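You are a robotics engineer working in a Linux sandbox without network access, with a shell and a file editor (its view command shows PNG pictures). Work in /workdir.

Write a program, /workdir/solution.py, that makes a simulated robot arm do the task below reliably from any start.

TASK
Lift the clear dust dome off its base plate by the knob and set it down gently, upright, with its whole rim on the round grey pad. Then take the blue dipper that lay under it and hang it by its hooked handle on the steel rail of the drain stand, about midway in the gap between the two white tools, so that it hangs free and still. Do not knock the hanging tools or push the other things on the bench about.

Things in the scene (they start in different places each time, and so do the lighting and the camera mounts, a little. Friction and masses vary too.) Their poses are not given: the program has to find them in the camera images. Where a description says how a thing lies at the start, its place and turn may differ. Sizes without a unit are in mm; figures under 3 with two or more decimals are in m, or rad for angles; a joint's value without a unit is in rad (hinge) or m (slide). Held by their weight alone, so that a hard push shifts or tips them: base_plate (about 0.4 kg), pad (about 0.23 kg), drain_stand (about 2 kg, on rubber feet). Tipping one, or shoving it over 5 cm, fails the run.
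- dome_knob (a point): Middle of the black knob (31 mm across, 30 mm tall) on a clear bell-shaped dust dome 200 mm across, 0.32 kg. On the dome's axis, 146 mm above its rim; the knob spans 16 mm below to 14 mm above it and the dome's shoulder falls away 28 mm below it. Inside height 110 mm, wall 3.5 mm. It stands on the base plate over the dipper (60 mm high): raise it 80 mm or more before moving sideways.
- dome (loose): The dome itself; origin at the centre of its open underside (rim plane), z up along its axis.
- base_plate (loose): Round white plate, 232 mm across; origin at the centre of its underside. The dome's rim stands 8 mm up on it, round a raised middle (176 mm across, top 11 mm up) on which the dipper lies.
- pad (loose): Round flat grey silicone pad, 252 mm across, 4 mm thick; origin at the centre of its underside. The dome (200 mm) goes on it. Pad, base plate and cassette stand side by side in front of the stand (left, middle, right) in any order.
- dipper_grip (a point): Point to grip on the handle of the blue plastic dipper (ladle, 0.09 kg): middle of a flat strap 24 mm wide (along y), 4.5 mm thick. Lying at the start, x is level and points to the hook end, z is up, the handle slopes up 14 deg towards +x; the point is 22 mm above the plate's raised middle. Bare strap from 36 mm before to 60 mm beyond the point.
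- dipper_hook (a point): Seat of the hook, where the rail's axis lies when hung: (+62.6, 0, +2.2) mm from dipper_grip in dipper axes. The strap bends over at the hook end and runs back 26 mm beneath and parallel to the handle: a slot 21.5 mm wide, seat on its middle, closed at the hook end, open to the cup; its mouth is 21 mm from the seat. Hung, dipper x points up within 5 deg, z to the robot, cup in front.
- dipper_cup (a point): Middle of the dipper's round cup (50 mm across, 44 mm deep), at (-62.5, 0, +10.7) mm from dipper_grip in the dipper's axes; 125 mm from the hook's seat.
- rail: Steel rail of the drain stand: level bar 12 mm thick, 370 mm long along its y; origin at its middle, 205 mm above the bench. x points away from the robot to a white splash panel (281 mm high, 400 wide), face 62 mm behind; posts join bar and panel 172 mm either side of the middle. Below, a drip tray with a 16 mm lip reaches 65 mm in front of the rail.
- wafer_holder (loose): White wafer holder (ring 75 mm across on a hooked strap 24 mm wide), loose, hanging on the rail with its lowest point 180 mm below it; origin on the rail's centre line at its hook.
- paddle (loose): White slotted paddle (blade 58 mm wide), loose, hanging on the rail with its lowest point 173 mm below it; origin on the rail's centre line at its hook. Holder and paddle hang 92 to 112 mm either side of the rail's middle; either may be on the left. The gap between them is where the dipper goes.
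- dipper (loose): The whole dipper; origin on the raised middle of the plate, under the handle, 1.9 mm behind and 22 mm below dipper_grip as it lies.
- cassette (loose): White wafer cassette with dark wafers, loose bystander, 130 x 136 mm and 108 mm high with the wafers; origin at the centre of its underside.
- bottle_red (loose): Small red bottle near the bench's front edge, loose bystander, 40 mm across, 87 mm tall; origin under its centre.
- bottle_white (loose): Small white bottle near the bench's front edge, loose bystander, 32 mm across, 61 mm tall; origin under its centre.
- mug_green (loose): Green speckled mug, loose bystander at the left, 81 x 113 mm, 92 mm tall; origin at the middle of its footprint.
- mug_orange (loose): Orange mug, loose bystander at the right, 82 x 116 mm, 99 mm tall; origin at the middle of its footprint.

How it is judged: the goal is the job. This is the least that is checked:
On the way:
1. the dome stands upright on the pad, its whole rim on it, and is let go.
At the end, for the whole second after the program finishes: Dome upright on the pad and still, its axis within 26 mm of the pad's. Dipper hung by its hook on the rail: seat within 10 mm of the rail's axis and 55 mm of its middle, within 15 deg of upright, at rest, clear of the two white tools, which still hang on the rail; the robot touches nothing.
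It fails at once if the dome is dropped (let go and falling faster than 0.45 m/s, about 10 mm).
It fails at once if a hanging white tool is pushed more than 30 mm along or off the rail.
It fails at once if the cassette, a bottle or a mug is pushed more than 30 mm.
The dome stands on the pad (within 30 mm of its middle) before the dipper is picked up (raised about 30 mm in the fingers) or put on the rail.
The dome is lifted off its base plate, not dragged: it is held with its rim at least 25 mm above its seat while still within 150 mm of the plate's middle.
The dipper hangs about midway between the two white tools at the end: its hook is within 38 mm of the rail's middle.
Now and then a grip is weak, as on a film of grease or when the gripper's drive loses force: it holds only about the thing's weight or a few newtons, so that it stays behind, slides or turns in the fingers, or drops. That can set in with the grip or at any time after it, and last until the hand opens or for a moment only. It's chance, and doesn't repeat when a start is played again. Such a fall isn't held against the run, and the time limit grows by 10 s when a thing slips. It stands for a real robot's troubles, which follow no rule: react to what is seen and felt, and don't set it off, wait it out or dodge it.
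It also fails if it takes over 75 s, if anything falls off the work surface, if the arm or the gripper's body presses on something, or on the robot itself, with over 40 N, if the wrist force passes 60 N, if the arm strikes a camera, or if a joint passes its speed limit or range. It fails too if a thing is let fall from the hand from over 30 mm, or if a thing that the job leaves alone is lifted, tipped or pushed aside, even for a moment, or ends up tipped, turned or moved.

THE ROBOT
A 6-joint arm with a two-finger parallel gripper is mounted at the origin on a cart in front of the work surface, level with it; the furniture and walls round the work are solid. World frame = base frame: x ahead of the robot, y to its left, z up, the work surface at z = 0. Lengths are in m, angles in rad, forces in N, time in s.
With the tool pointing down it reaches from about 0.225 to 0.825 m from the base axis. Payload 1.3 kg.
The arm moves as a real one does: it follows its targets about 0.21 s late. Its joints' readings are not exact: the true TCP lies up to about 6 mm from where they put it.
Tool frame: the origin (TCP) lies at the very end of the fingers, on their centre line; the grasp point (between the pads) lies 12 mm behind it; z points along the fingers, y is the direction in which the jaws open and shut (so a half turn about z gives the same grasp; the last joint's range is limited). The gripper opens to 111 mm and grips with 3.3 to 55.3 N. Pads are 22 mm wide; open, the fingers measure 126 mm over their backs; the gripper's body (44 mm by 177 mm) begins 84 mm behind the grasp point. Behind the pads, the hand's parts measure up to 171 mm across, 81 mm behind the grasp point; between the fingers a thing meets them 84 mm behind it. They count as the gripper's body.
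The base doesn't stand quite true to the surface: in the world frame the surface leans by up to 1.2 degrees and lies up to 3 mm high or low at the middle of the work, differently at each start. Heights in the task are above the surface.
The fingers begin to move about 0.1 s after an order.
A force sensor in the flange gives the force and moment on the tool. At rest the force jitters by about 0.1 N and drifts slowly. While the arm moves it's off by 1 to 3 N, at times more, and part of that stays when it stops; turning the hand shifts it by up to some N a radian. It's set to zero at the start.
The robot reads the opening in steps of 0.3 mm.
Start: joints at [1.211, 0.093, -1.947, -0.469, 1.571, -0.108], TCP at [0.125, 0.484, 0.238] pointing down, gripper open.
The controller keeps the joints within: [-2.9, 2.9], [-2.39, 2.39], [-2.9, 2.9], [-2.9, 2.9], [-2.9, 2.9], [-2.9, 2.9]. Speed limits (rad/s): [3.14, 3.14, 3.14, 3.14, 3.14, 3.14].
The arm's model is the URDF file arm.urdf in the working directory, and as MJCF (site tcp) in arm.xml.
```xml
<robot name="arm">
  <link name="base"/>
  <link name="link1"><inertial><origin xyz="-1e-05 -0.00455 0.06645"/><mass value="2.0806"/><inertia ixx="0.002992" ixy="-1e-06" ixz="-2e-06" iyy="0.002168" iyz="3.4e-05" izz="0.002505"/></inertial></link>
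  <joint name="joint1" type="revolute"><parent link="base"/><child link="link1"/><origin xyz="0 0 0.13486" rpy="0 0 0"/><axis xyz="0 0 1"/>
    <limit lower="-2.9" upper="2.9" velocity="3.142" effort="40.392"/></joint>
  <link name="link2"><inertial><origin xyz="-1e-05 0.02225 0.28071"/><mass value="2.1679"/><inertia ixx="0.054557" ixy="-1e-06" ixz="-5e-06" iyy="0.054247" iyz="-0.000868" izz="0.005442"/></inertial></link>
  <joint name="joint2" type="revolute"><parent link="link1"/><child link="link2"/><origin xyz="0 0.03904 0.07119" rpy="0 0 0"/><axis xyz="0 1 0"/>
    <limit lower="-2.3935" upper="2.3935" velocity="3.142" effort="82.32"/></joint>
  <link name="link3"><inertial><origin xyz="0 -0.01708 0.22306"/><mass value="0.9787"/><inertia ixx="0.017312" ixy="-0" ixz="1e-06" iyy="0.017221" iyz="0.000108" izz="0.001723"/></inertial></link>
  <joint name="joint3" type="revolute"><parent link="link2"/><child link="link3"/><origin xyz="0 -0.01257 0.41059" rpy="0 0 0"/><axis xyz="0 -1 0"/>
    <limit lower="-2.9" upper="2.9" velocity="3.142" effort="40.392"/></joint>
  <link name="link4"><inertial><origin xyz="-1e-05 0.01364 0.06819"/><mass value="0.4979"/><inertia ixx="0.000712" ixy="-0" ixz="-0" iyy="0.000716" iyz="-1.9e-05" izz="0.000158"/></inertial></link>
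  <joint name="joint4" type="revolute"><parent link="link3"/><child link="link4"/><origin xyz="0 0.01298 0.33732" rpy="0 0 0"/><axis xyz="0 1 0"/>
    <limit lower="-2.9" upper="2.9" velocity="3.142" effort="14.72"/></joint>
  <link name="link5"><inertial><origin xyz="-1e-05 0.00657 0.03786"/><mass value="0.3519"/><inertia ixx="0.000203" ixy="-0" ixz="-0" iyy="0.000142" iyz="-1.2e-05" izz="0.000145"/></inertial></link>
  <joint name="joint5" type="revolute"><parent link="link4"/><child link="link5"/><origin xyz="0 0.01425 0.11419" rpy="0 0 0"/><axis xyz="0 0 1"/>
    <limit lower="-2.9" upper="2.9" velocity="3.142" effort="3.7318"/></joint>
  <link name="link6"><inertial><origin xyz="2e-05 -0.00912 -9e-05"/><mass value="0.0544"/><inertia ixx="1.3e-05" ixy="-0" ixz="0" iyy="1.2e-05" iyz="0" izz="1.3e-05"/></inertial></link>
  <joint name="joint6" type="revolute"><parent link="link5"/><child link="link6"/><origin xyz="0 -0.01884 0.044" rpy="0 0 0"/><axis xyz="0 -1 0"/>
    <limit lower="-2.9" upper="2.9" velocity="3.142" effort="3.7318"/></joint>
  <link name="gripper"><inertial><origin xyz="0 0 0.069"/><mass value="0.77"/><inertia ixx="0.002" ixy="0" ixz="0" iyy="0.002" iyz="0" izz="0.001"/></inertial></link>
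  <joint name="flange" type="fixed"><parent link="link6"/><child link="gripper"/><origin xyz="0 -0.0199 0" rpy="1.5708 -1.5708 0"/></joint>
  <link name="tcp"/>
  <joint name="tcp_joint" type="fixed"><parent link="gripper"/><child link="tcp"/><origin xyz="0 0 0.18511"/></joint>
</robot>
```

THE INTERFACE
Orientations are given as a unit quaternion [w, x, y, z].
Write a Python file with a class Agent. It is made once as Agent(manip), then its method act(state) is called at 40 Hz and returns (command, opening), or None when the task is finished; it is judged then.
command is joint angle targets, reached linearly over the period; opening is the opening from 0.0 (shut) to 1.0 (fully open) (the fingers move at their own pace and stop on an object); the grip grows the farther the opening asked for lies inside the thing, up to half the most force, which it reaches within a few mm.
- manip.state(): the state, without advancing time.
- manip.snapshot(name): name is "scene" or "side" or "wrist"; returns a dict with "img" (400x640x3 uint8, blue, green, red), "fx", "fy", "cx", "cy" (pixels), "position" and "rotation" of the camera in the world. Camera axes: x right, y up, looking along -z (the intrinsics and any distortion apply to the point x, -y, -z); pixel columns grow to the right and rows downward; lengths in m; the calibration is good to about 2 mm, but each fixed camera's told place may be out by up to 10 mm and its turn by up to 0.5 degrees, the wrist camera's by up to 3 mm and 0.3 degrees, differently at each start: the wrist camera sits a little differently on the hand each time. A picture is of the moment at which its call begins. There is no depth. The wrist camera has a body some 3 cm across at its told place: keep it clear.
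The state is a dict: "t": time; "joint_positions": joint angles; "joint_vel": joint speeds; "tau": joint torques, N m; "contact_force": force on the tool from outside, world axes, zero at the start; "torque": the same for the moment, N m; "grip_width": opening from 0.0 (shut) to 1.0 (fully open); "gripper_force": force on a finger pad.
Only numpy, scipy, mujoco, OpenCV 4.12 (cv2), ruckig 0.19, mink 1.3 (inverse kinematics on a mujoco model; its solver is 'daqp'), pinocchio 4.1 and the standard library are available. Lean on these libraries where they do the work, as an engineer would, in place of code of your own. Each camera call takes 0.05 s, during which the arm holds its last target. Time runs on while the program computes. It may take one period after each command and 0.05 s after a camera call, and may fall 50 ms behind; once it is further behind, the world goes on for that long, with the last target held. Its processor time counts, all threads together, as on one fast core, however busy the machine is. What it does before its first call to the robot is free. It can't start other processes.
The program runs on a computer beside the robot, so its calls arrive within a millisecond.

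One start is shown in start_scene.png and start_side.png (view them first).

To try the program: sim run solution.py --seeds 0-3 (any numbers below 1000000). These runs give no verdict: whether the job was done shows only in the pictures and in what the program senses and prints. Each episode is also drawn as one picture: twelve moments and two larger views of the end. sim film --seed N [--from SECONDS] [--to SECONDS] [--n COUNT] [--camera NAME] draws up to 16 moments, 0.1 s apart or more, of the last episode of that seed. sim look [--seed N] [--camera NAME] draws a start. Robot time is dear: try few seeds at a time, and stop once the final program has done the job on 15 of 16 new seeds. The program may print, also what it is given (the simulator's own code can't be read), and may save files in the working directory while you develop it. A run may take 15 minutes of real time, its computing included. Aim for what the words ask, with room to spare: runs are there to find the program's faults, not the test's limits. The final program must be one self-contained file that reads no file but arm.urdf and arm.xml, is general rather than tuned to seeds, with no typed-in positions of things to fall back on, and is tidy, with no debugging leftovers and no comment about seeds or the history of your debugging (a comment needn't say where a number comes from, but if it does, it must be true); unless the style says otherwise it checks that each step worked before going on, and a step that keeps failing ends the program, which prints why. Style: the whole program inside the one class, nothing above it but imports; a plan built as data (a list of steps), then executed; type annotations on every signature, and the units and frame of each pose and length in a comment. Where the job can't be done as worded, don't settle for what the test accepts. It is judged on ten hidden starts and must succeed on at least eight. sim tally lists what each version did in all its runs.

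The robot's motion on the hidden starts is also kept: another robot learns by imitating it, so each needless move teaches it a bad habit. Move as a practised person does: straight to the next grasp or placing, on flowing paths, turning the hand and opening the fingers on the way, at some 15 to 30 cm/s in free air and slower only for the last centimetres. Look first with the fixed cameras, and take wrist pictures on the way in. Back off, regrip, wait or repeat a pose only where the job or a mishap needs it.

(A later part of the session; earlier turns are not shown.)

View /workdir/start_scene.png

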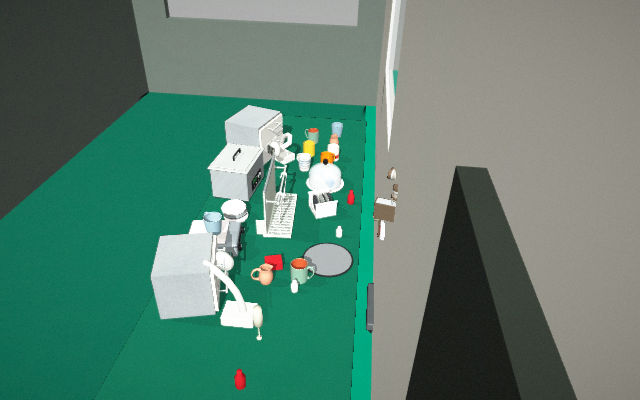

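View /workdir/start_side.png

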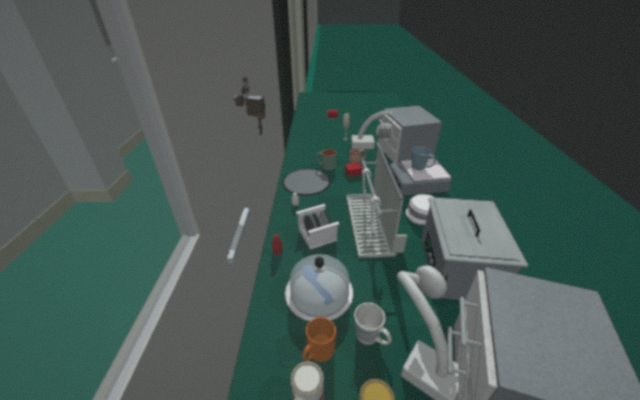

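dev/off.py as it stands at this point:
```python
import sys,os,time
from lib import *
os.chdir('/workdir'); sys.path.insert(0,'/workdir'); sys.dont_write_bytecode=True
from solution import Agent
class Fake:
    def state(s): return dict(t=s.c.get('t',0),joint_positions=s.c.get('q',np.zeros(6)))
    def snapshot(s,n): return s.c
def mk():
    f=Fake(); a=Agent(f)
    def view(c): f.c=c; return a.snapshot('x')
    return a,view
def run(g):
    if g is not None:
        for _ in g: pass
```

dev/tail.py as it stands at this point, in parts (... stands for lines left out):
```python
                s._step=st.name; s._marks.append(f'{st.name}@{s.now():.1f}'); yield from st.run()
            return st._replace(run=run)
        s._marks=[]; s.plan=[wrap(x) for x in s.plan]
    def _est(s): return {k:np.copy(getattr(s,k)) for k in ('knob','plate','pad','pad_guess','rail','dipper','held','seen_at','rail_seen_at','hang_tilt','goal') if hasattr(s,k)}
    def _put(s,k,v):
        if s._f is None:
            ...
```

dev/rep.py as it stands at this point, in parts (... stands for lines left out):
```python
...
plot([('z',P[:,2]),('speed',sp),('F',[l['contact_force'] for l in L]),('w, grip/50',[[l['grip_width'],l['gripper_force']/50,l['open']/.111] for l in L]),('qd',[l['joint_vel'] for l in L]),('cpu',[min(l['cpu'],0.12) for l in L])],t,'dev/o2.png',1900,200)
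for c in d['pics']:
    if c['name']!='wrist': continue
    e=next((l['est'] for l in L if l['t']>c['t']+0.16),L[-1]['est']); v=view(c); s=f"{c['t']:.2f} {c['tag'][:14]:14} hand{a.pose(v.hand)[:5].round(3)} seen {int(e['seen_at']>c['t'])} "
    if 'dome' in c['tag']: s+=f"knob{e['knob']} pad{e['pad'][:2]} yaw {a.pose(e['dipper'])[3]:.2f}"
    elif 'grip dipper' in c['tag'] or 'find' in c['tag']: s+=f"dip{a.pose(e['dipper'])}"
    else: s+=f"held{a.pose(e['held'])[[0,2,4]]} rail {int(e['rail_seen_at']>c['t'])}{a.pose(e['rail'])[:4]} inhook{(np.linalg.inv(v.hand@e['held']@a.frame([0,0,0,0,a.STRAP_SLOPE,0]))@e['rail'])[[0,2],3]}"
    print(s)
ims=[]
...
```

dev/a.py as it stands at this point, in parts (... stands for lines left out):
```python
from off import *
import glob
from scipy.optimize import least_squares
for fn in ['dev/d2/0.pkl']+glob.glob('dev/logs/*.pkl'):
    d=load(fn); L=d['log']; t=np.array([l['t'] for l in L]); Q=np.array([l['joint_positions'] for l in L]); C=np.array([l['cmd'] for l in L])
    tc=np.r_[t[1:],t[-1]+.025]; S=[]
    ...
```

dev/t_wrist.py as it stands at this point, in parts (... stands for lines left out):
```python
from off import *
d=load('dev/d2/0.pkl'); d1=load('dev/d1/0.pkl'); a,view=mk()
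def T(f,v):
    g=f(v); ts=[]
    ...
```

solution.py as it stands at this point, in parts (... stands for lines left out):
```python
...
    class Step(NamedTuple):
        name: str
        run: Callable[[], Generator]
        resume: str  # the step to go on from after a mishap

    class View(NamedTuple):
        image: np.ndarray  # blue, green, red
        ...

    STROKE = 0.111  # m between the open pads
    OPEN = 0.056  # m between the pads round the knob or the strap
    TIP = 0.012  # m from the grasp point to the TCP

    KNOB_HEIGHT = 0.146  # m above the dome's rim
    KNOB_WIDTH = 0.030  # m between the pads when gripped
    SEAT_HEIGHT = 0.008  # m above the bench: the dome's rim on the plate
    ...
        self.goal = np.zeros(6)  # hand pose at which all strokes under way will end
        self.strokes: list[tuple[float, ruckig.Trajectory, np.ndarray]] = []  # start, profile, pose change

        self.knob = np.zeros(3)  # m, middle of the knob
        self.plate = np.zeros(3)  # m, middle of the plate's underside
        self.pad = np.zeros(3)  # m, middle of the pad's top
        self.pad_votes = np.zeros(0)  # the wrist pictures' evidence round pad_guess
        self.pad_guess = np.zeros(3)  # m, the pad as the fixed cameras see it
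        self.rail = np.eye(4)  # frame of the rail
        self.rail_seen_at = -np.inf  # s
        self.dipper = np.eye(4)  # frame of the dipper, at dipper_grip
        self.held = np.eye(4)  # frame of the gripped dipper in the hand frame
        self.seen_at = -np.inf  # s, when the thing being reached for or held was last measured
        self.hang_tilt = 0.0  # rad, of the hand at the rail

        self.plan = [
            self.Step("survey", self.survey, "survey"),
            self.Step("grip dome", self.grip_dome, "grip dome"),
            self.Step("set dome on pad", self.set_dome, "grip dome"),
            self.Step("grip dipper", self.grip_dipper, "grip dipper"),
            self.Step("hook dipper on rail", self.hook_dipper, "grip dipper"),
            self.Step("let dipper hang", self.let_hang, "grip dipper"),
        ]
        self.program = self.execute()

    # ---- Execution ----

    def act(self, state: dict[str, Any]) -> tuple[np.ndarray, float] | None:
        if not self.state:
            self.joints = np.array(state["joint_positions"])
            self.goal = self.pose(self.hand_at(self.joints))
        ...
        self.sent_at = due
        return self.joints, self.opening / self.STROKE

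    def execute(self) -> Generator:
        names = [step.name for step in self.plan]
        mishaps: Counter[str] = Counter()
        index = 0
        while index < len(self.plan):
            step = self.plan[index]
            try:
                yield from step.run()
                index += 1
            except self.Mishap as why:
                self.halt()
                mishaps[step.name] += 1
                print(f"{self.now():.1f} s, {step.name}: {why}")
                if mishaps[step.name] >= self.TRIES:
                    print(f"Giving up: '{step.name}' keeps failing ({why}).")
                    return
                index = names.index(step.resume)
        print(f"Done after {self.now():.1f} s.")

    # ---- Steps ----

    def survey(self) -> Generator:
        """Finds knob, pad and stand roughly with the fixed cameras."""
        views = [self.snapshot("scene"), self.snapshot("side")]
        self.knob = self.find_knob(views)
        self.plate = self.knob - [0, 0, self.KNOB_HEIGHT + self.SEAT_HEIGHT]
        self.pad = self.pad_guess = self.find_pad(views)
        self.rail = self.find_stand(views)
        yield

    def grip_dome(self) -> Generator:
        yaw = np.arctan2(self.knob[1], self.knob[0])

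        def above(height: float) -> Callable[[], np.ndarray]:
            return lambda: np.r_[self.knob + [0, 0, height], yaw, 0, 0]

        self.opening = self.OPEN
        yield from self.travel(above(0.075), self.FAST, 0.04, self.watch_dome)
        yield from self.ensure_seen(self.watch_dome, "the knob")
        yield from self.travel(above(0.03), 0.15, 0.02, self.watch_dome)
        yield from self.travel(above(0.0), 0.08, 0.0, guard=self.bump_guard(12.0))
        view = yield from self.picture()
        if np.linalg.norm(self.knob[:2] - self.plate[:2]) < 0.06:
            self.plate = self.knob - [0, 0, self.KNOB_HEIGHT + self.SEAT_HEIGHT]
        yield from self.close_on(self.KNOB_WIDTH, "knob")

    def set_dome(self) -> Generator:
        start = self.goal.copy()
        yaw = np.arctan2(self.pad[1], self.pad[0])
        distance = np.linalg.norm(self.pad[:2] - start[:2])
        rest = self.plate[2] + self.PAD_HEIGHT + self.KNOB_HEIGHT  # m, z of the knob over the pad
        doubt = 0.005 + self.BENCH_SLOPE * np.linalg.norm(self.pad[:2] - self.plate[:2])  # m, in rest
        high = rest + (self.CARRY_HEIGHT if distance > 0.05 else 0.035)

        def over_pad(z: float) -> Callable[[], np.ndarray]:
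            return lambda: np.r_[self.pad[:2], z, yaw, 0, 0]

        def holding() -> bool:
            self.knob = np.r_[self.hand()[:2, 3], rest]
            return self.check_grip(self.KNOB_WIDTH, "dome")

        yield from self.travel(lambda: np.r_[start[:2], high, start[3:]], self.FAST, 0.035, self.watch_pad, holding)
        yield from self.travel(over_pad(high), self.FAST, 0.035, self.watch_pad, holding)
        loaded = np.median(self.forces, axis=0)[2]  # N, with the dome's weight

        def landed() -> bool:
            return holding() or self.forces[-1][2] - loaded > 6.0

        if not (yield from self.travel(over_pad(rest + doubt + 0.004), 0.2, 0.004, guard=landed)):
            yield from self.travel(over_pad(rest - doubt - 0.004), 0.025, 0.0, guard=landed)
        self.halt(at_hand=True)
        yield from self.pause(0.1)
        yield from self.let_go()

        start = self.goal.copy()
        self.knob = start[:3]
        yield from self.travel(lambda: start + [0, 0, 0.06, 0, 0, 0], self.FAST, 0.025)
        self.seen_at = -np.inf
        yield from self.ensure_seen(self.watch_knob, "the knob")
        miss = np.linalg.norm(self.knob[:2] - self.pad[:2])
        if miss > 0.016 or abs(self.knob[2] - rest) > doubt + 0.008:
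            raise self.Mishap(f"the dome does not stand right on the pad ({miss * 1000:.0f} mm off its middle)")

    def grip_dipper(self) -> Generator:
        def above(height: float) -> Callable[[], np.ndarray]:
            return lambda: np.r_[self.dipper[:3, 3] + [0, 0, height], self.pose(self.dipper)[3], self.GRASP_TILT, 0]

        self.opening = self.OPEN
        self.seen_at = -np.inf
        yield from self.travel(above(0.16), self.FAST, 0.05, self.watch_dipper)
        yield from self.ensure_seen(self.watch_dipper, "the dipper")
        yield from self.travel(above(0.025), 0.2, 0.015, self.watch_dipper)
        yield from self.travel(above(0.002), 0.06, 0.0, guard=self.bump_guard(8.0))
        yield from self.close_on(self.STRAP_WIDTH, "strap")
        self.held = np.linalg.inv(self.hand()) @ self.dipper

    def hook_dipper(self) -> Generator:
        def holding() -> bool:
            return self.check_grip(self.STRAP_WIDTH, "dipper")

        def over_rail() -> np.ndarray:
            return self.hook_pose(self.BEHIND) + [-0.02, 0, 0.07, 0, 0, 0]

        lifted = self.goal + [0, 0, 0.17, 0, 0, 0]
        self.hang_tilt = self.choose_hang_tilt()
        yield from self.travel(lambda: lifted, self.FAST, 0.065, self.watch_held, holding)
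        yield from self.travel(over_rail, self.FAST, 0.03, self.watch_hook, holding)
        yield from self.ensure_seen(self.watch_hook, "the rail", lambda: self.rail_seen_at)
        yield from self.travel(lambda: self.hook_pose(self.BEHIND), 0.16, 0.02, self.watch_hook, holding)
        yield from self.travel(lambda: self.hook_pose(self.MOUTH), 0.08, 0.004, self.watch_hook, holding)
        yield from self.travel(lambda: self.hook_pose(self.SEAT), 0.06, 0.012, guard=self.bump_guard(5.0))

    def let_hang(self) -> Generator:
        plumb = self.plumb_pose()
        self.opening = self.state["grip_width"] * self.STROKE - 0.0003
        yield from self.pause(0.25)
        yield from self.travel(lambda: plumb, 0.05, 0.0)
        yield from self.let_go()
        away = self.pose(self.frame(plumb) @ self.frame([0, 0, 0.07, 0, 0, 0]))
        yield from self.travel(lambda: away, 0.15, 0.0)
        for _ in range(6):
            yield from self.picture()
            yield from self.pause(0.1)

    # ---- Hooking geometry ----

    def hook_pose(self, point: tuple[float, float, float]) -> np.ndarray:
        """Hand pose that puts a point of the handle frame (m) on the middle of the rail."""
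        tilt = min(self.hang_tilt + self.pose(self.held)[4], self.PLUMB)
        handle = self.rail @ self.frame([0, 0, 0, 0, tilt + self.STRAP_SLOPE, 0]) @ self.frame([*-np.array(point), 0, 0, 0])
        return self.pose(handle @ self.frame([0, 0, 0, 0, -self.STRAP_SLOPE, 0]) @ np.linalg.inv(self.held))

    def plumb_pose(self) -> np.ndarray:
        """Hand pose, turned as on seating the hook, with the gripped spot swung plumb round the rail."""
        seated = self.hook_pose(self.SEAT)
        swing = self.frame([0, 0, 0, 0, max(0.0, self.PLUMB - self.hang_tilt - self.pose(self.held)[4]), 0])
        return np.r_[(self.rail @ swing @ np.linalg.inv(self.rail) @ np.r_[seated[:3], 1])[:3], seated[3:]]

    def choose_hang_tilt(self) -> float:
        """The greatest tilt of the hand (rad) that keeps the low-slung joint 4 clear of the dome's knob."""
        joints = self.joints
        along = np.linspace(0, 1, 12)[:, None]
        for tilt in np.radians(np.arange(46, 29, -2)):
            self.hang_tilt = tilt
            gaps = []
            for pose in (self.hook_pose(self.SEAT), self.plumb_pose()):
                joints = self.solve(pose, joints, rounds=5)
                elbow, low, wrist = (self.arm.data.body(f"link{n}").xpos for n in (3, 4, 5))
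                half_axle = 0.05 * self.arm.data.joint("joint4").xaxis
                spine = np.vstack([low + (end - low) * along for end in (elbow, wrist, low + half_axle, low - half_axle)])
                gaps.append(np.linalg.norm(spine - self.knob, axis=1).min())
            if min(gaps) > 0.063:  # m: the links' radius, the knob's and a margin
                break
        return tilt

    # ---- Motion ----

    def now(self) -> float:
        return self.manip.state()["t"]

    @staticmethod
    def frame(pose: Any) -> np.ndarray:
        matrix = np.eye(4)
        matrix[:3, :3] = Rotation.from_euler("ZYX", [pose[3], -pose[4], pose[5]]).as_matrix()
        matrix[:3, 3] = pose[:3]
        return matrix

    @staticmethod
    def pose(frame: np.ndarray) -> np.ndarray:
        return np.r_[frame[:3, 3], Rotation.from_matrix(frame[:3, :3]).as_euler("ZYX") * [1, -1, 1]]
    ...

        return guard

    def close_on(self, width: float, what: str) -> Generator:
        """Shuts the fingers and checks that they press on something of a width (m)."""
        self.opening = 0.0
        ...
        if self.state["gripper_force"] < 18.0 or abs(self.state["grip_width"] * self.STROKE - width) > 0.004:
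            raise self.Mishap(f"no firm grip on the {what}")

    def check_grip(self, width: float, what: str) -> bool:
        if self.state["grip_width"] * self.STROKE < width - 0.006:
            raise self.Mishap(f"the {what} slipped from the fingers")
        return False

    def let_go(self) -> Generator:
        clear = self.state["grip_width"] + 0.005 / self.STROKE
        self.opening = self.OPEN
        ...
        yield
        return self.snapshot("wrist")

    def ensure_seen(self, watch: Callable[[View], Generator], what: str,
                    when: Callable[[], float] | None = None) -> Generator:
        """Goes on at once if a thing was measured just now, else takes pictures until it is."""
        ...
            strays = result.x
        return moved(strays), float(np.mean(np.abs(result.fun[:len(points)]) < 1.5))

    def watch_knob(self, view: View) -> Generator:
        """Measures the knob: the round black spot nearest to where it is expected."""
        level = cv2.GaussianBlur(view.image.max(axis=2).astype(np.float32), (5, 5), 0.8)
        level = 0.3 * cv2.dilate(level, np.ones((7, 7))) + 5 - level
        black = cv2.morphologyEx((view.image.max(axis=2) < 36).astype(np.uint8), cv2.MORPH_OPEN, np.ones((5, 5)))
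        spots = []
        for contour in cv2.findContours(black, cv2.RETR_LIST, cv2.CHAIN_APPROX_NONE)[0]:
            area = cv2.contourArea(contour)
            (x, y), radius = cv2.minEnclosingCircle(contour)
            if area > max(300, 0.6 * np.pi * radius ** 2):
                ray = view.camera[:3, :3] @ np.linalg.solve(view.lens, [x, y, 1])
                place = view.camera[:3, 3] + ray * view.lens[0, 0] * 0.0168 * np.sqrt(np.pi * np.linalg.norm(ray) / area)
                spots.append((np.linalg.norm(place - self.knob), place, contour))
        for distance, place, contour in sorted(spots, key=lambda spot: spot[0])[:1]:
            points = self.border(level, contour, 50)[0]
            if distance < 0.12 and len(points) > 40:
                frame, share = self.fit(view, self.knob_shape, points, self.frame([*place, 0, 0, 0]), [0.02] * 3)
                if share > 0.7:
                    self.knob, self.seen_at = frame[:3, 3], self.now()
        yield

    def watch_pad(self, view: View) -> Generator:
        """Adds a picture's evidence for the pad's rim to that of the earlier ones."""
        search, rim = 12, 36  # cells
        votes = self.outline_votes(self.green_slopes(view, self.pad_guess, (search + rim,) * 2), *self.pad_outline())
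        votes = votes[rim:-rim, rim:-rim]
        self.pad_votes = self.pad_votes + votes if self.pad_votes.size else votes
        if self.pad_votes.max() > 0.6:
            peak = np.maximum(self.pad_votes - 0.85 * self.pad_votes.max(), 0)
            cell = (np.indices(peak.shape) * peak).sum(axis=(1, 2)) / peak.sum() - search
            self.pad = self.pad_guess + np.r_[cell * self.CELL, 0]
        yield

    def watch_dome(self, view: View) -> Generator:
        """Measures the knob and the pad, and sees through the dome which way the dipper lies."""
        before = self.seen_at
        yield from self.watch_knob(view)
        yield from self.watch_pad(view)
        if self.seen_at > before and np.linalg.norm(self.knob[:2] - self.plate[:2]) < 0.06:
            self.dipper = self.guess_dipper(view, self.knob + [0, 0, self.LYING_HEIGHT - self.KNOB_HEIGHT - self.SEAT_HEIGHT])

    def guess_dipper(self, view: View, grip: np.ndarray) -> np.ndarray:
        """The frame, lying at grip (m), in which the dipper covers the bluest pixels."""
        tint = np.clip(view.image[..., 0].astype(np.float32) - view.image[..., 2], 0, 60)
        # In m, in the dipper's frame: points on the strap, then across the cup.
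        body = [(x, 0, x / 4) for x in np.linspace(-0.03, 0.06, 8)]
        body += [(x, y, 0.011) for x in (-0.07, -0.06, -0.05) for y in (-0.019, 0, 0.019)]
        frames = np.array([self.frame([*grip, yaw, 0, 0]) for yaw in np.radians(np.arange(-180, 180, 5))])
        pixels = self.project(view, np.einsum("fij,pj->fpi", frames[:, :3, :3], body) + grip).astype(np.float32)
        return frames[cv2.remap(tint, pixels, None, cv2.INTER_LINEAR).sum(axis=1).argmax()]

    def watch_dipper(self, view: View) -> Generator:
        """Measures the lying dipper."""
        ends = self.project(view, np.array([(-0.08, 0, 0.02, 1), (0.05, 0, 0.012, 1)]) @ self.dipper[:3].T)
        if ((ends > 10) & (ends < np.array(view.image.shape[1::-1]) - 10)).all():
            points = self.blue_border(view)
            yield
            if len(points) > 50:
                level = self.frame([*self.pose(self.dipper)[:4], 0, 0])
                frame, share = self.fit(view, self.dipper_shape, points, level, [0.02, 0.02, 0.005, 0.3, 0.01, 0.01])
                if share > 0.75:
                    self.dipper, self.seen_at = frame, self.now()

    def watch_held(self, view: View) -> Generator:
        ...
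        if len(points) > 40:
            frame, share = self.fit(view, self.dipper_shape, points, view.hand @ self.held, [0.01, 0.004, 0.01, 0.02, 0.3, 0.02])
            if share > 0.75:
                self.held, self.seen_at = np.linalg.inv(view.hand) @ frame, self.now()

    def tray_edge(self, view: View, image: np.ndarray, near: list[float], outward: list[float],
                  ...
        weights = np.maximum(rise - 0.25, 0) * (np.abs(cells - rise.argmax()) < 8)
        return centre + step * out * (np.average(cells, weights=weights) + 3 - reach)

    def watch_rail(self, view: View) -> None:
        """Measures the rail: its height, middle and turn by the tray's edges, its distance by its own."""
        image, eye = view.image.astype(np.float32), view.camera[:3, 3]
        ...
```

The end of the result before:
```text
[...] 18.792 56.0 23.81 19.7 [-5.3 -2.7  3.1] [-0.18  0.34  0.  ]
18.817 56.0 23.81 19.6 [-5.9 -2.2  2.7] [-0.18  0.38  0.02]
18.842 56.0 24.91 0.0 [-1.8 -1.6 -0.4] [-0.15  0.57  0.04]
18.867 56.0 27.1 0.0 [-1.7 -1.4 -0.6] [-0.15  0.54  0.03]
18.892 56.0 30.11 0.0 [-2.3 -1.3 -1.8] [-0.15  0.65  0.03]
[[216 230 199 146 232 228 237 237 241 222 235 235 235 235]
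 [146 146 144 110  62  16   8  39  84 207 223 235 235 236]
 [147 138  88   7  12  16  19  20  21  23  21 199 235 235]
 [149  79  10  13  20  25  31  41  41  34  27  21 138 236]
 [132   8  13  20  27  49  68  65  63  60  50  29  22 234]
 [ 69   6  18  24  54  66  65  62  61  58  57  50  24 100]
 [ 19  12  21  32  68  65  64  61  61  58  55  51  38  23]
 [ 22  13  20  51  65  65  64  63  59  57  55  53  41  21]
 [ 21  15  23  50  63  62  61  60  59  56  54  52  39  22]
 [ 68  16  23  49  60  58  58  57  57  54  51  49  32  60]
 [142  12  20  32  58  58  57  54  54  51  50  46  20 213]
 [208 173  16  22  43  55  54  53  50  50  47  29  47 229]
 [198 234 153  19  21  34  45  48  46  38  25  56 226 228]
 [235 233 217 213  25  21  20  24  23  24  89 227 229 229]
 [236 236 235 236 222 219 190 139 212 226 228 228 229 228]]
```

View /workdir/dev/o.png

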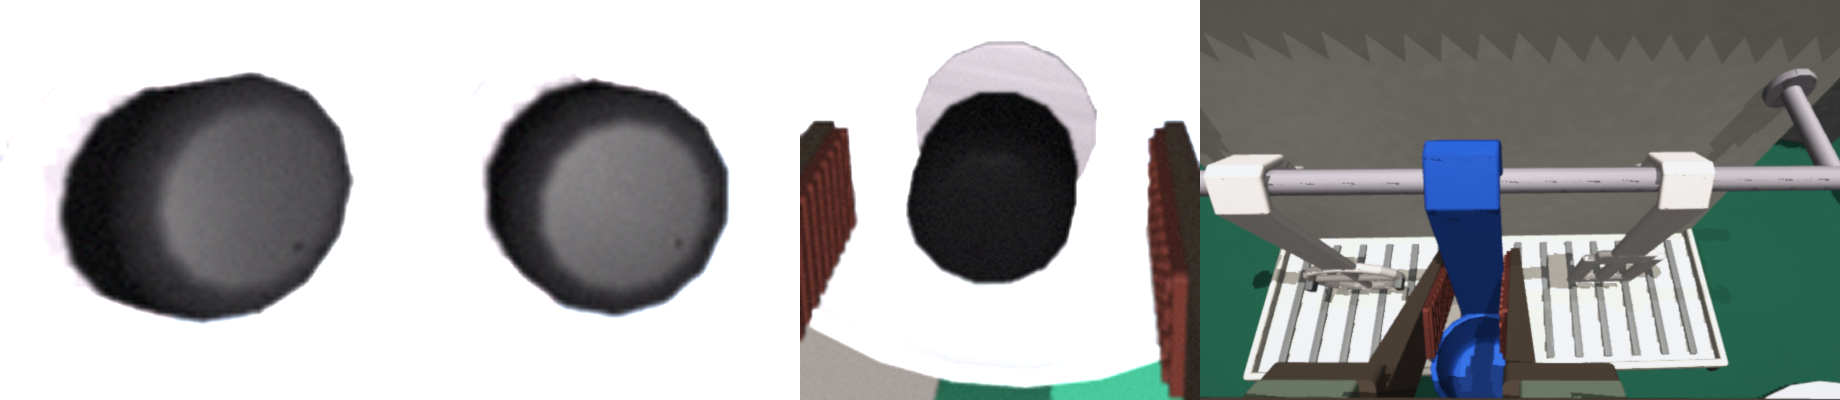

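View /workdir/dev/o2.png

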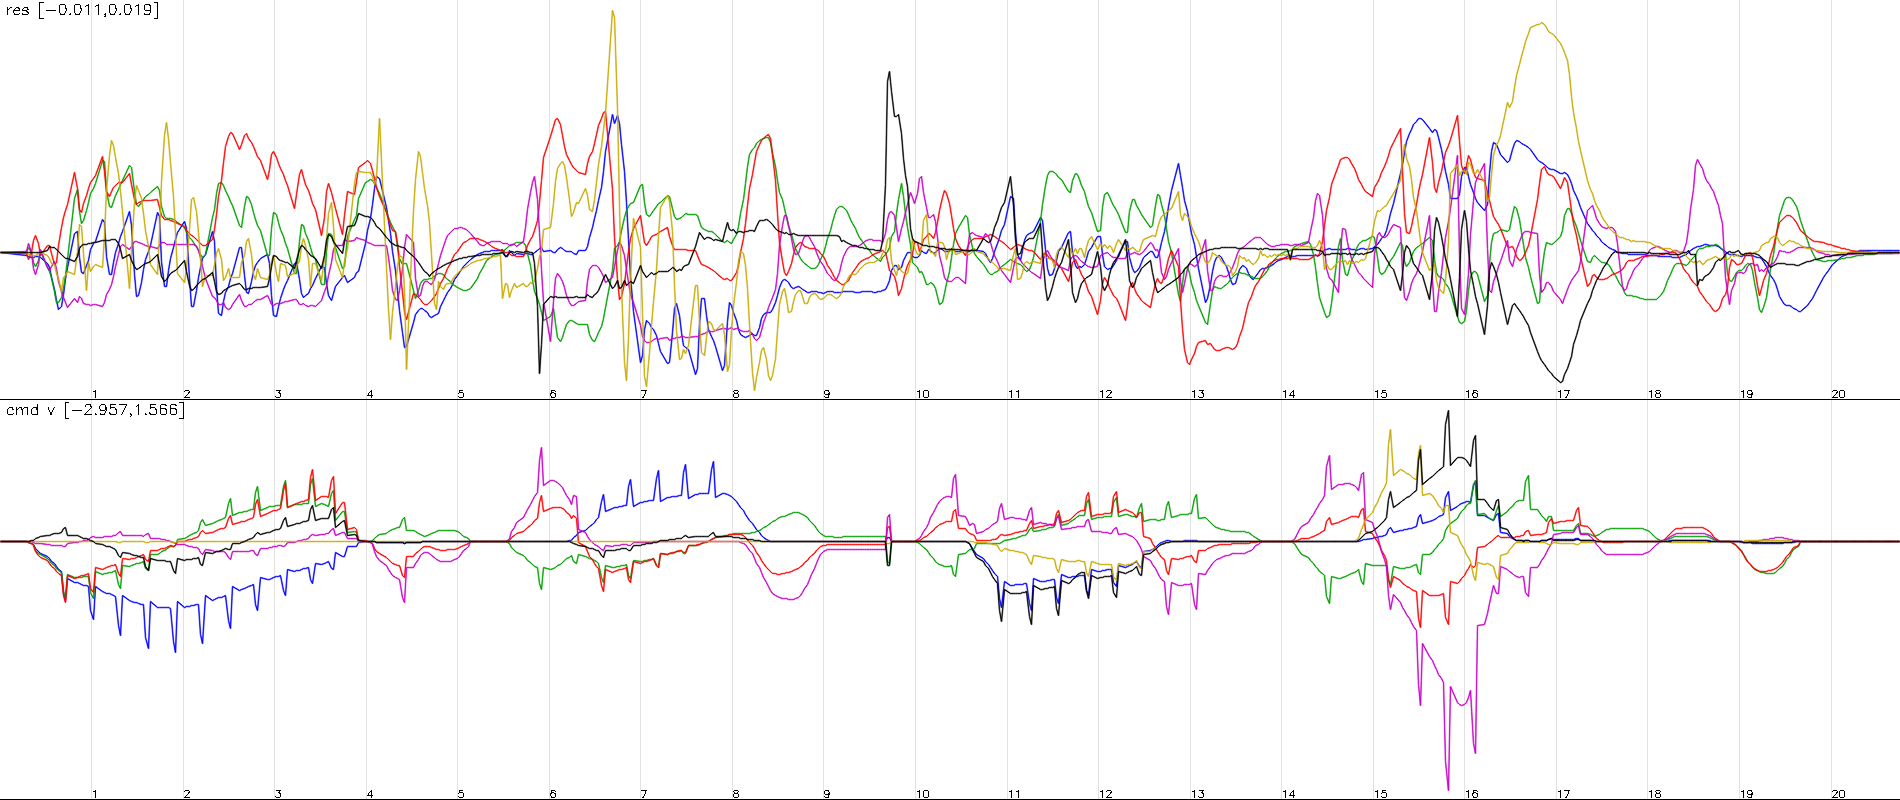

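```bash
cd /workdir; python3 - <<'E'
s=open('solution.py').read()
def between(a,b,new):
    global s
    i=s.index(a); j=s.index(b,i) if b else len(s); s=s[:i]+new+s[j:]
def rep(a,b):
    global s
    assert s.count(a)==1,(a,s.count(a)); s=s.replace(a,b)
rep("        resume: str  # the step to go on from after a mishap\n","        mend: Callable[[], Generator] | None = None  # after a mishap; returns the step to go on from\n")
between("        self.knob = np.zeros(3)","    # ---- Execution",'''        self.knob = np.zeros(3)  # m, middle of the knob
        self.knob_depths: list[float] = []  # m, z in the hand frame of the held knob, picture by picture
        self.dome_moved = False
        self.plate = np.zeros(3)  # m, middle of the plate's underside
        self.pad = np.zeros(3)  # m, middle of the pad's top
        self.pad_guess = np.zeros(3)  # m, the same as the fixed cameras see it
        self.pad_votes: np.ndarray | float = 0.0  # the wrist pictures' evidence round pad_guess
        self.rail = np.eye(4)  # frame of the rail
        self.dipper = np.eye(4)  # frame of the dipper, at dipper_grip
        self.held = np.eye(4)  # frame of the gripped dipper in the hand frame
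        self.hang_tilt = 0.0  # rad, of the hand at the rail
        self.seen = dict.fromkeys(("knob", "dipper", "tray", "rail"), -np.inf)  # s, last measured from the wrist

        self.plan = [
            self.Step("survey", self.survey),
            self.Step("grip dome", self.grip_dome),
            self.Step("set dome on pad", self.set_dome, self.mend_dome),
            self.Step("grip dipper", self.grip_dipper, self.mend_dipper),
            self.Step("carry dipper", self.carry_dipper, self.mend_dipper),
            self.Step("hook dipper", self.hook_dipper, self.mend_hook),
            self.Step("let dipper hang", self.let_hang),
            self.Step("check dipper", self.check_hanging, self.mend_dipper),
        ]
        self.program = self.execute()

''')
between("    def execute(","    # ---- Hooking geometry",'''    def execute(self) -> Generator:
        names = [step.name for step in self.plan]
        mishaps: Counter[str] = Counter()
        index, mending = 0, False
        while index < len(self.plan):
            step = self.plan[index]
            try:
                if mending:
                    index, mending = names.index((yield from step.mend())), False
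                else:
                    yield from step.run()
                    index += 1
            except self.Mishap as why:
                self.halt()
                mishaps[step.name] += 1
                mending = step.mend is not None
                print(f"{self.now():.1f} s, {step.name}: {why}")
                if mishaps[step.name] >= self.TRIES:
                    print(f"Giving up: '{step.name}' keeps failing ({why}).")
                    return
        print(f"Done after {self.now():.1f} s.")

    # ---- Steps ----

    def survey(self) -> Generator:
        """Finds knob, pad and stand roughly with the fixed cameras."""
        views = [self.snapshot("scene"), self.snapshot("side")]
        self.knob = self.find_knob(views)
        self.plate = self.knob - [0, 0, self.KNOB_HEIGHT + self.SEAT_HEIGHT]
        self.pad = self.pad_guess = self.find_pad(views)
        self.rail = self.find_stand(views)
        yield

    def grip_dome(self) -> Generator:
        yaw = np.arctan2(self.knob[1], self.knob[0])

        def above(height: float) -> Callable[[], np.ndarray]:
            return lambda: np.r_[self.knob + [0, 0, height], yaw, 0, 0]

        self.opening = self.OPEN
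        yield from self.travel(above(0.08), self.FAST, 0.06, self.watch_dome)
        yield from self.ensure_seen("knob", self.watch_dome)
        yield from self.travel(above(0.025), 0.15, 0.025, self.watch_dome)
        yield from self.travel(above(-0.002), 0.08, 0.0, guard=self.bump_guard(12.0))
        yield from self.close_on("knob", self.KNOB_WIDTH)

    def set_dome(self) -> Generator:
        start = self.goal.copy()
        yaw = np.arctan2(self.pad[1], self.pad[0])
        rest = self.plate[2] + self.PAD_HEIGHT + self.KNOB_HEIGHT  # m, z of the knob on the pad
        doubt = 0.005 + self.BENCH_SLOPE * np.linalg.norm(self.pad[:2] - self.plate[:2])  # m, in rest
        lift = self.CARRY_HEIGHT if np.linalg.norm(self.pad[:2] - start[:2]) > 0.05 else 0.04  # m
        self.dome_moved, self.knob_depths = True, []

        def rim_at(height: float) -> np.ndarray:
            slid = self.knob_depths[0] - self.knob_depths[-1] if self.knob_depths else 0.0
            return np.r_[self.pad[:2], rest + height + slid - 0.002, yaw, 0, 0]

        def holding() -> bool:
            self.knob = np.r_[self.hand()[:2, 3], rest]
            return self.check_grip("dome", self.KNOB_WIDTH)

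        yield from self.travel(lambda: np.r_[start[:2], rim_at(lift)[2], start[3:]], self.FAST, 0.4 * lift, self.watch_carry, holding)
        yield from self.travel(lambda: rim_at(lift), self.FAST, 0.06, self.watch_carry, holding)
        loaded = np.median(self.forces, axis=0)[2]  # N, with the dome's weight

        def landed() -> bool:
            return holding() or self.forces[-1][2] - loaded > 6.5

        if not (yield from self.travel(lambda: rim_at(doubt + 0.004), 0.2, 0.005, self.watch_carry, landed)):
            yield from self.travel(lambda: rim_at(-doubt - 0.004), 0.025, 0.0, guard=landed)
        self.halt(at_hand=True)
        yield from self.let_go()

        clear = self.goal + [0, 0, 0.07, 0, 0, 0]
        yield from self.travel(lambda: clear, self.FAST, 0.05)
        self.seen["knob"] = -np.inf
        yield from self.ensure_seen("knob", self.watch_knob)
        miss = np.linalg.norm(self.knob[:2] - self.pad[:2])
        if miss > 0.016 or abs(self.knob[2] - rest) > doubt + 0.008:
            raise self.Mishap(f"the dome does not stand right on the pad ({miss * 1000:.0f} mm off its middle)")

    def grip_dipper(self) -> Generator:
        def above(height: float) -> Callable[[], np.ndarray]:
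            return lambda: np.r_[self.dipper[:3, 3] + [0, 0, height], self.pose(self.dipper)[3], self.GRASP_TILT, 0]

        self.opening = self.OPEN
        near = np.linalg.norm((above(0)() - self.goal)[[0, 1, 3]] * [1, 1, 0.1]) < 0.03
        yield from self.travel(above(0.07 if near else 0.17), self.FAST, 0.06, self.watch_dipper)
        yield from self.ensure_seen("dipper", self.watch_dipper)
        yield from self.travel(above(0.025), 0.22, 0.02, self.watch_dipper)
        yield from self.travel(above(0.002), 0.06, 0.0, guard=self.bump_guard(8.0))
        yield from self.close_on("strap", self.STRAP_WIDTH)
        self.held = np.linalg.inv(self.hand()) @ self.dipper

    def carry_dipper(self) -> Generator:
        def over_rail() -> np.ndarray:
            return self.hook_pose(self.BEHIND) + [-0.02, 0, 0.07, 0, 0, 0]

        lifted = np.r_[self.goal[:2], max(self.goal[2], self.plate[2] + 0.21), self.goal[3:]]
        self.choose_hang_tilt()
        yield from self.travel(lambda: lifted, self.FAST, 0.07, self.watch_held, self.holding_dipper)
        yield from self.travel(over_rail, self.FAST, 0.045, self.watch_hook, self.holding_dipper)
        for thing in ("rail", "dipper"):
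            yield from self.ensure_seen(thing, self.watch_hook)
        if not self.can_hook():
            raise self.Mishap("the dipper has shifted too far in the fingers")

    def hook_dipper(self) -> Generator:
        def ready() -> bool:
            if not self.can_hook():
                raise self.Mishap("the dipper has shifted too far in the fingers")
            return self.holding_dipper()

        yield from self.travel(lambda: self.hook_pose(self.BEHIND), 0.16, 0.025, self.watch_hook, ready)
        bumped = self.bump_guard(5.0)
        yield from self.travel(lambda: self.hook_pose(self.MOUTH), 0.08, 0.003, self.watch_hook, lambda: ready() or bumped())
        yield from self.travel(lambda: self.hook_pose(self.SEAT), 0.06, 0.014, guard=lambda: ready() or bumped())

    def let_hang(self) -> Generator:
        """With the grip eased, lets the rail turn the dipper plumb in the fingers; then lets go."""
        yield from self.ease_grip()
        yield from self.travel(self.plumb_pose, 0.06, 0.0, guard=self.bump_guard(6.0))
        yield from self.let_go()

    def check_hanging(self) -> Generator:
        """Draws the hand back and watches until the dipper hangs still."""
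        away = self.pose(self.frame(self.plumb_pose()) @ self.frame([0, 0, 0.07, 0, 0, 0]))
        yield from self.travel(lambda: away, 0.15, 0.003)
        tilts: list[float] = []
        deadline = self.now() + 6.0
        while len(tilts) < 4 or np.ptp(tilts[-4:]) > 0.008:
            tilt = yield from self.hanging_tilt((yield from self.picture()))
            if tilt is None:
                raise self.Mishap("the dipper is not on the rail")
            if self.now() > deadline:
                raise self.Mishap("the dipper keeps swinging")
            tilts.append(tilt)
            yield from self.pause(0.05)

    # ---- Mending ----

    def mend_dome(self) -> Generator:
        """Opens the hand on a dome that slipped or stands wrong, and lets it come to rest."""
        self.opening = self.OPEN
        yield from self.pause(0.3)
        return "grip dome"

    def mend_hook(self) -> Generator:
        """Backs the hook off the rail the way it came."""
        for point in (self.MOUTH, self.BEHIND) if self.rail_in_handle()[2] > self.BEHIND[2] + 0.015 else ():
            yield from self.travel(lambda: self.hook_pose(point), 0.08, 0.004)
        return "carry dipper"

    def mend_dipper(self) -> Generator:
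        """Lays a badly held dipper back on the plate, or looks where a lost one has gone."""
        if self.state["gripper_force"] > 1.0 and self.state["grip_width"] * self.STROKE > self.STRAP_WIDTH - 0.006:
            yield from self.lay_down()
            return "grip dipper"
        self.opening = self.OPEN
        yield from self.pause(0.3)
        return "grip dipper"

    def lay_down(self) -> Generator:
        yield

''')
rep('''    def choose_hang_tilt(self) -> float:
        """The greatest tilt of the hand (rad) that keeps''','''    def rail_in_handle(self) -> np.ndarray:
        """The middle of the rail (m) in the handle frame of the held dipper."""
        return (np.linalg.inv(self.hand() @ self.held @ self.frame([0, 0, 0, 0, self.STRAP_SLOPE, 0])) @ self.rail)[:3, 3]

    def can_hook(self) -> bool:
        """Whether the rail would pass the fingers on its way into the slot, as the dipper is held."""
        handle = self.held @ self.frame([0, 0, 0, 0, self.STRAP_SLOPE, 0])
        x, _, z, _ = handle @ [*self.MOUTH, 1]  # m, in the hand frame
        room = np.hypot(max(x - self.PAD_HALF, 0), max(-z - self.TIP, 0)) - self.RAIL_RADIUS
        return room > 0.002 and 0.1 < self.pose(self.held)[4] < 1.05 and self.held[2, 2] > 0

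    def choose_hang_tilt(self) -> None:
        """Picks the greatest tilt of the hand that keeps''')
rep('''                break
        return tilt
''','''                return
''')
rep("    TIP = 0.012  # m from the grasp point to the TCP\n","    TIP = 0.012  # m from the grasp point to the TCP\n    PAD_HALF = 0.011  # m, half the width of a finger pad\n")
rep("def close_on(self, width: float, what: str)","def close_on(self, what: str, width: float)")
rep("def check_grip(self, width: float, what: str) -> bool:\n",'def check_grip(self, what: str, width: float) -> bool:\n        """A guard that fails once the fingers have closed in on a thing of a width (m)."""\n')
rep("    def let_go(self)",'''    def holding_dipper(self) -> bool:
        return self.check_grip("dipper", self.STRAP_WIDTH)

    def ease_grip(self) -> Generator:
        """Slackens the grip on the strap to a few newtons, so that the dipper can be turned in it."""
        self.opening = self.STRAP_WIDTH - 0.00022
        start = self.now()
        while self.state["gripper_force"] > 11.0:
            if self.now() > start + 0.4:
                self.opening += 0.00002
            yield

    def let_go(self)''')
between("    def ensure_seen(","    @staticmethod\n    def project",'''    def ensure_seen(self, thing: str, watch: Callable[[View], Generator]) -> Generator:
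        """Goes on at once if a thing was measured just now, else takes pictures until it is."""
        deadline = self.now() + 1.2
        while self.now() - self.seen[thing] > 0.6:
            if self.now() > deadline:
                raise self.Mishap(f"cannot see the {thing}")
            yield from watch((yield from self.picture()))

''')
between("    def watch_knob(","    def guess_dipper",'''    def watch_knob(self, view: View) -> Generator:
        """Measures the knob: the round dark spot of its size nearest to where it is expected."""
        light = cv2.GaussianBlur(view.image.max(axis=2), (5, 5), 0.8)
        black = np.percentile(light[::4, ::4], 0.3)
        spots = []
        for limit in black + np.array([18, 36, 60, 90]):
            for contour in cv2.findContours((light < limit).astype(np.uint8), cv2.RETR_LIST, cv2.CHAIN_APPROX_NONE)[0]:
                area = cv2.contourArea(contour, oriented=True) * -1
                if area > 300:
                    (x, y), radius = cv2.minEnclosingCircle(contour)
                    ray = view.camera[:3, :3] @ np.linalg.solve(view.lens, [x, y, 1])
                    place = view.camera[:3, 3] + ray * view.lens[0, 0] * 0.0163 * np.sqrt(np.pi * np.linalg.norm(ray) / area)
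                    distance = np.linalg.norm(place - self.knob)
                    if area > 0.6 * np.pi * radius ** 2 and distance < 0.12:
                        spots.append((round(distance / 0.04), limit, place, contour))
        box = np.ones((7, 7))
        level = (cv2.dilate(light, box) / 2 + cv2.erode(light, box) / 2) - light
        for _, _, place, contour in sorted(spots, key=lambda spot: spot[:2])[:2]:
            points = self.border(level, contour, 50)[0]
            if len(points) > 40:
                frame, share = self.fit(view, self.knob_shape, points, self.frame([*place, 0, 0, 0]), [0.02] * 3)
                if share > 0.8:
                    self.knob, self.seen["knob"] = frame[:3, 3], self.now()
                    break
        yield

    def watch_pad(self, view: View) -> None:
        """Adds a picture's evidence for the pad's rim to that of the earlier ones."""
        search, rim = 12, 36  # cells
        votes = self.outline_votes(self.green_slopes(view, self.pad_guess, (search + rim,) * 2), *self.pad_outline())
        self.pad_votes = self.pad_votes + votes[rim:-rim, rim:-rim]
        if self.pad_votes.max() > 0.6:
            peak = np.maximum(self.pad_votes - 0.85 * self.pad_votes.max(), 0)
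            cell = (np.indices(peak.shape) * peak).sum(axis=(1, 2)) / peak.sum() - search
            self.pad = self.pad_guess + np.r_[cell * self.CELL, 0]

    def watch_dome(self, view: View) -> Generator:
        """Measures the knob and the pad, and sees through the dome which way the dipper lies."""
        before = self.seen["knob"]
        yield from self.watch_knob(view)
        self.watch_pad(view)
        if self.seen["knob"] > before and not self.dome_moved:
            self.plate = self.knob - [0, 0, self.KNOB_HEIGHT + self.SEAT_HEIGHT]
            self.dipper = self.guess_dipper(view, self.plate + [0, 0, self.LYING_HEIGHT])

    def watch_carry(self, view: View) -> Generator:
        """Measures the pad, and how far down the fingers the knob's dark outline reaches."""
        self.watch_pad(view)
        step, reach = 0.0005, 150  # m, cells
        strip = self.rectify(view, view.image.max(axis=2).astype(np.float32), view.hand[:3, 3],
                             step * view.hand[:3, 2], 0.001 * view.hand[:3, 1], (reach, 2)).mean(axis=1)
        dark = np.flatnonzero(strip < 0.8 * np.nanmin(strip) + 0.2 * np.nanmax(strip) - 12)
        if len(dark):
            self.knob_depths.append((dark[0] - reach) * step)
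        yield

''')
s=s.replace("self.dipper, self.seen_at = frame, self.now()",'self.dipper, self.seen["dipper"] = frame, self.now()')
s=s.replace("self.held, self.seen_at =",'self.held, self.seen["dipper"] =')
between("    def watch_rail(",None,'''    def watch_tray(self, view: View) -> None:
        """Measures the rail's middle, height and turn by the edges of the tray under it."""
        image, eye = view.image.astype(np.float32), view.camera[:3, 3]
        edges = [self.tray_edge(view, image, [-self.TRAY_FRONT, side * 0.15], [-1, 0], 0.035) for side in (1, -1)]
        edges += [self.tray_edge(view, image, [-0.03, side * self.TRAY_HALF], [0, side], 0.02) for side in (1, -1)]
        if any(edge is None for edge in edges):
            return
        along = (edges[0] - edges[1]) / np.linalg.norm(edges[0] - edges[1])
        ahead = np.cross(along, [0, 0, 1])
        scale = 2 * self.TRAY_HALF / ((edges[2] - edges[3]) @ along)
        front, _, left, right = eye + scale * (np.array(edges) - eye)
        middle = front + along * (((left + right) / 2 - front) @ along) + ahead * self.TRAY_FRONT
        middle[2] += self.RAIL_HEIGHT - self.TRAY_HEIGHT
        if self.seen["rail"] > 0:
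            middle += ahead * ((self.rail[:3, 3] - middle) @ ahead)
        if abs(middle[2] - self.RAIL_HEIGHT) < 0.018:
            self.rail, self.seen["tray"] = self.frame([*middle, np.arctan2(ahead[1], ahead[0]), 0, 0]), self.now()

    def watch_rail(self, view: View) -> None:
        """Measures how far ahead the rail is: two borders a diameter apart, of steel bluer than its ground."""
        step, reach, radius = self.RAIL_RADIUS / 20, 60, 20  # m, cells, cells
        eye, (ahead, along, _, middle) = view.camera[:3, 3], self.rail[:3].T
        across = np.cross(along, middle - eye)
        across /= np.linalg.norm(across)
        strip = np.log(8 + self.rectify(view, view.image.astype(np.float32), middle, 0.002 * along, step * across, (32, reach)))
        bare = strip[(strip[..., 0] - strip[..., 1]).max(axis=1) < 0.25]  # in the picture, not behind the dipper
        if len(bare) < 24:
            return
        shade, tint = np.median(bare[..., 1], axis=0), np.mean(bare[..., 0] - bare[..., 1], axis=0)
        jump, bluer = np.minimum(np.abs(shade[4:] - shade[:-4]), 0.25), tint[4:] - tint[:-4]
        score = np.sqrt(np.maximum(jump + 5 * bluer, 0)[:-2 * radius] * np.maximum(jump - 5 * bluer, 0)[2 * radius:])
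        if score.max() > 0.12:
            ray = middle + across * step * (score.argmax() + 2 + radius - reach) - eye
            axis = eye + ray * (middle[2] - eye[2]) / ray[2]
            self.rail[:3, 3] += ahead * ((axis - middle) @ ahead)
            self.seen["rail"] = self.now()

    def watch_hook(self, view: View) -> Generator:
        self.watch_tray(view)
        if self.seen["tray"] > 0:
            self.watch_rail(view)
        yield from self.watch_held(view)

    def hanging_tilt(self, view: View) -> Generator:
        """Returns the tilt (rad) of the dipper if it is seen hanging by its hook near the rail's middle."""
        points = self.blue_border(view)
        yield
        if len(points) < 40:
            return None
        seat = self.frame([0, 0, 0, 0, self.STRAP_SLOPE, 0]) @ [*self.SEAT, 1]  # m, in the dipper's frame
        guess = self.rail @ self.frame([0, 0, 0, 0, self.PLUMB, 0]) @ self.frame([*-seat[:3], 0, 0, 0])
        frame, share = self.fit(view, self.dipper_shape, points, guess, [0.005, 0.02, 0.02, 0.05, 0.3, 0.05])
        x, y, z, _ = np.linalg.inv(self.rail) @ frame @ seat
        if share < 0.6 or np.hypot(x, z) > 0.008 or abs(y) > 0.03:
            return None
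        return self.PLUMB + self.pose(np.linalg.inv(guess) @ frame)[4]
''')
open('solution.py','w').write(s)
t=open('dev/tail.py').read()
t=t.replace("'seen_at','rail_seen_at',","'knob_depths',").replace("if hasattr(s,k)}","if hasattr(s,k)}|{'seen':dict(s.seen)}")
open('dev/tail.py','w').write(t)
t=open('dev/rep.py').read()
t=t.replace("seen {int(e['seen_at']>c['t'])} ","{''.join(k[0] if x>c['t'] else '-' for k,x in e['seen'].items())} ").replace("{int(e['rail_seen_at']>c['t'])}","").replace("yaw {a.pose(e['dipper'])[3]:.2f}","yaw {a.pose(e['dipper'])[3]:.2f} {e['knob_depths'][-1:]}")
open('dev/rep.py','w').write(t)
E
cd dev; cat > a.py <<'E'
from off import *
import glob
d=load(glob.glob('dev/logs/*83589.pkl')[0]); a,view=mk(); P=d['pics']
for i in list(range(10,19))+[27,28,29,30]:
    a.knob=np.array([.507,-.26,.154]) if i<20 else np.array([.43,.185,.14]); a.seen['knob']=-1; t=time.process_time(); run(a.watch_knob(view(P[i]))); print(i,a.knob,a.seen['knob'],round(time.process_time()-t,3))
a.pad_guess=np.array([.43,.19,.004])
for i in range(19,27): run(a.watch_carry(view(P[i])))
print(np.array(a.knob_depths))
a.rail=a.frame([0.6709,0.0309,0.205,0.1047,0,0]); a.held=P[40]['est']['held']
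for i in range(42,48): run(a.watch_hook(view(P[i]))); print(a.pose(a.rail),a.seen,a.can_hook())
def val(g):
    try:
        while 1: next(g)
    except StopIteration as e: return e.value
for i in range(48,54): print(np.degrees(val(a.hanging_tilt(view(P[i])))))
d=load('dev/d2/0.pkl'); P=d['pics']; a.knob_depths=[]
for i in range(1,8): run(a.watch_carry(view(P[i])))
print(np.array(a.knob_depths))
for c in load('dev/d1/0.pkl')['pics'][2:9]+[P[0]]:
    a.knob=np.array([.375,.22,.154]); a.seen['knob']=-1; run(a.watch_knob(view(c))); print(a.knob,a.seen['knob'])
E
python3 a.py
```

```text
10 [ 0.507 -0.26   0.154] -1 0.228
11 [ 0.507 -0.26   0.154] -1 0.038
12 [ 0.5026 -0.2621  0.1444] 3.4417 0.073
13 [ 0.5034 -0.2609  0.1505] 3.6667 0.548
14 [ 0.5034 -0.2615  0.15  ] 3.7917 0.22
15 [ 0.5034 -0.2619  0.1498] 3.9167 0.235
16 [ 0.5028 -0.2617  0.1477] 4.1417 0.139
17 [ 0.503  -0.2617  0.1479] 4.4417 0.124
18 [ 0.5026 -0.2613  0.1462] 5.1417 0.122
27 [0.4361 0.1854 0.1518] 10.4667 0.125
28 [0.4359 0.1853 0.1519] 10.6667 0.192
29 [0.4357 0.1853 0.1514] 10.9667 0.081
30 [0.4348 0.1858 0.1493] 11.2917 0.142
[-0.045  -0.045  -0.045  -0.045  -0.045  -0.045  -0.0455 -0.0455]
[ 0.6709  0.0309  0.205   0.1047 -0.      0.    ] {'knob': 11.2917, 'dipper': 15.8417, 'tray': -inf, 'rail': -inf} True
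[ 0.6738  0.0355  0.2046  0.0791 -0.      0.    ] {'knob': 11.2917, 'dipper': 16.1417, 'tray': 16.1417, 'rail': 16.1417} True
[ 0.6741  0.0357  0.204   0.0787 -0.      0.    ] {'knob': 11.2917, 'dipper': 16.3917, 'tray': 16.3917, 'rail': 16.3917} True
[ 0.6741  0.0356  0.2037  0.0784 -0.      0.    ] {'knob': 11.2917, 'dipper': 16.7167, 'tray': 16.7167, 'rail': 16.7167} True
[ 0.6749  0.0357  0.2037  0.0784 -0.      0.    ] {'knob': 11.2917, 'dipper': 16.9667, 'tray': 16.7167, 'rail': 16.9667} True
[ 0.6749  0.0357  0.2037  0.0784 -0.      0.    ] {'knob': 11.2917, 'dipper': 17.2667, 'tray': 16.7167, 'rail': 17.2667} True
92.15792978251224
93.56976301739383
90.49535140217334
89.73488856125171
90.38049767061008
90.33943960459511
[-0.0395 -0.0395 -0.04   -0.04   -0.04   -0.0395 -0.0395]
[0.3837 0.2148 0.16  ] 1.3
[0.3824 0.2147 0.1583] 2.425
[0.3835 0.2154 0.1616] 2.95
[0.3828 0.2146 0.1583] 3.775
[0.3819 0.215  0.1572] 4.375
[0.3805 0.2159 0.1542] 5.225
[0.381  0.2177 0.1591] 6.4
[0.3839 0.215  0.1606] 3.0
```

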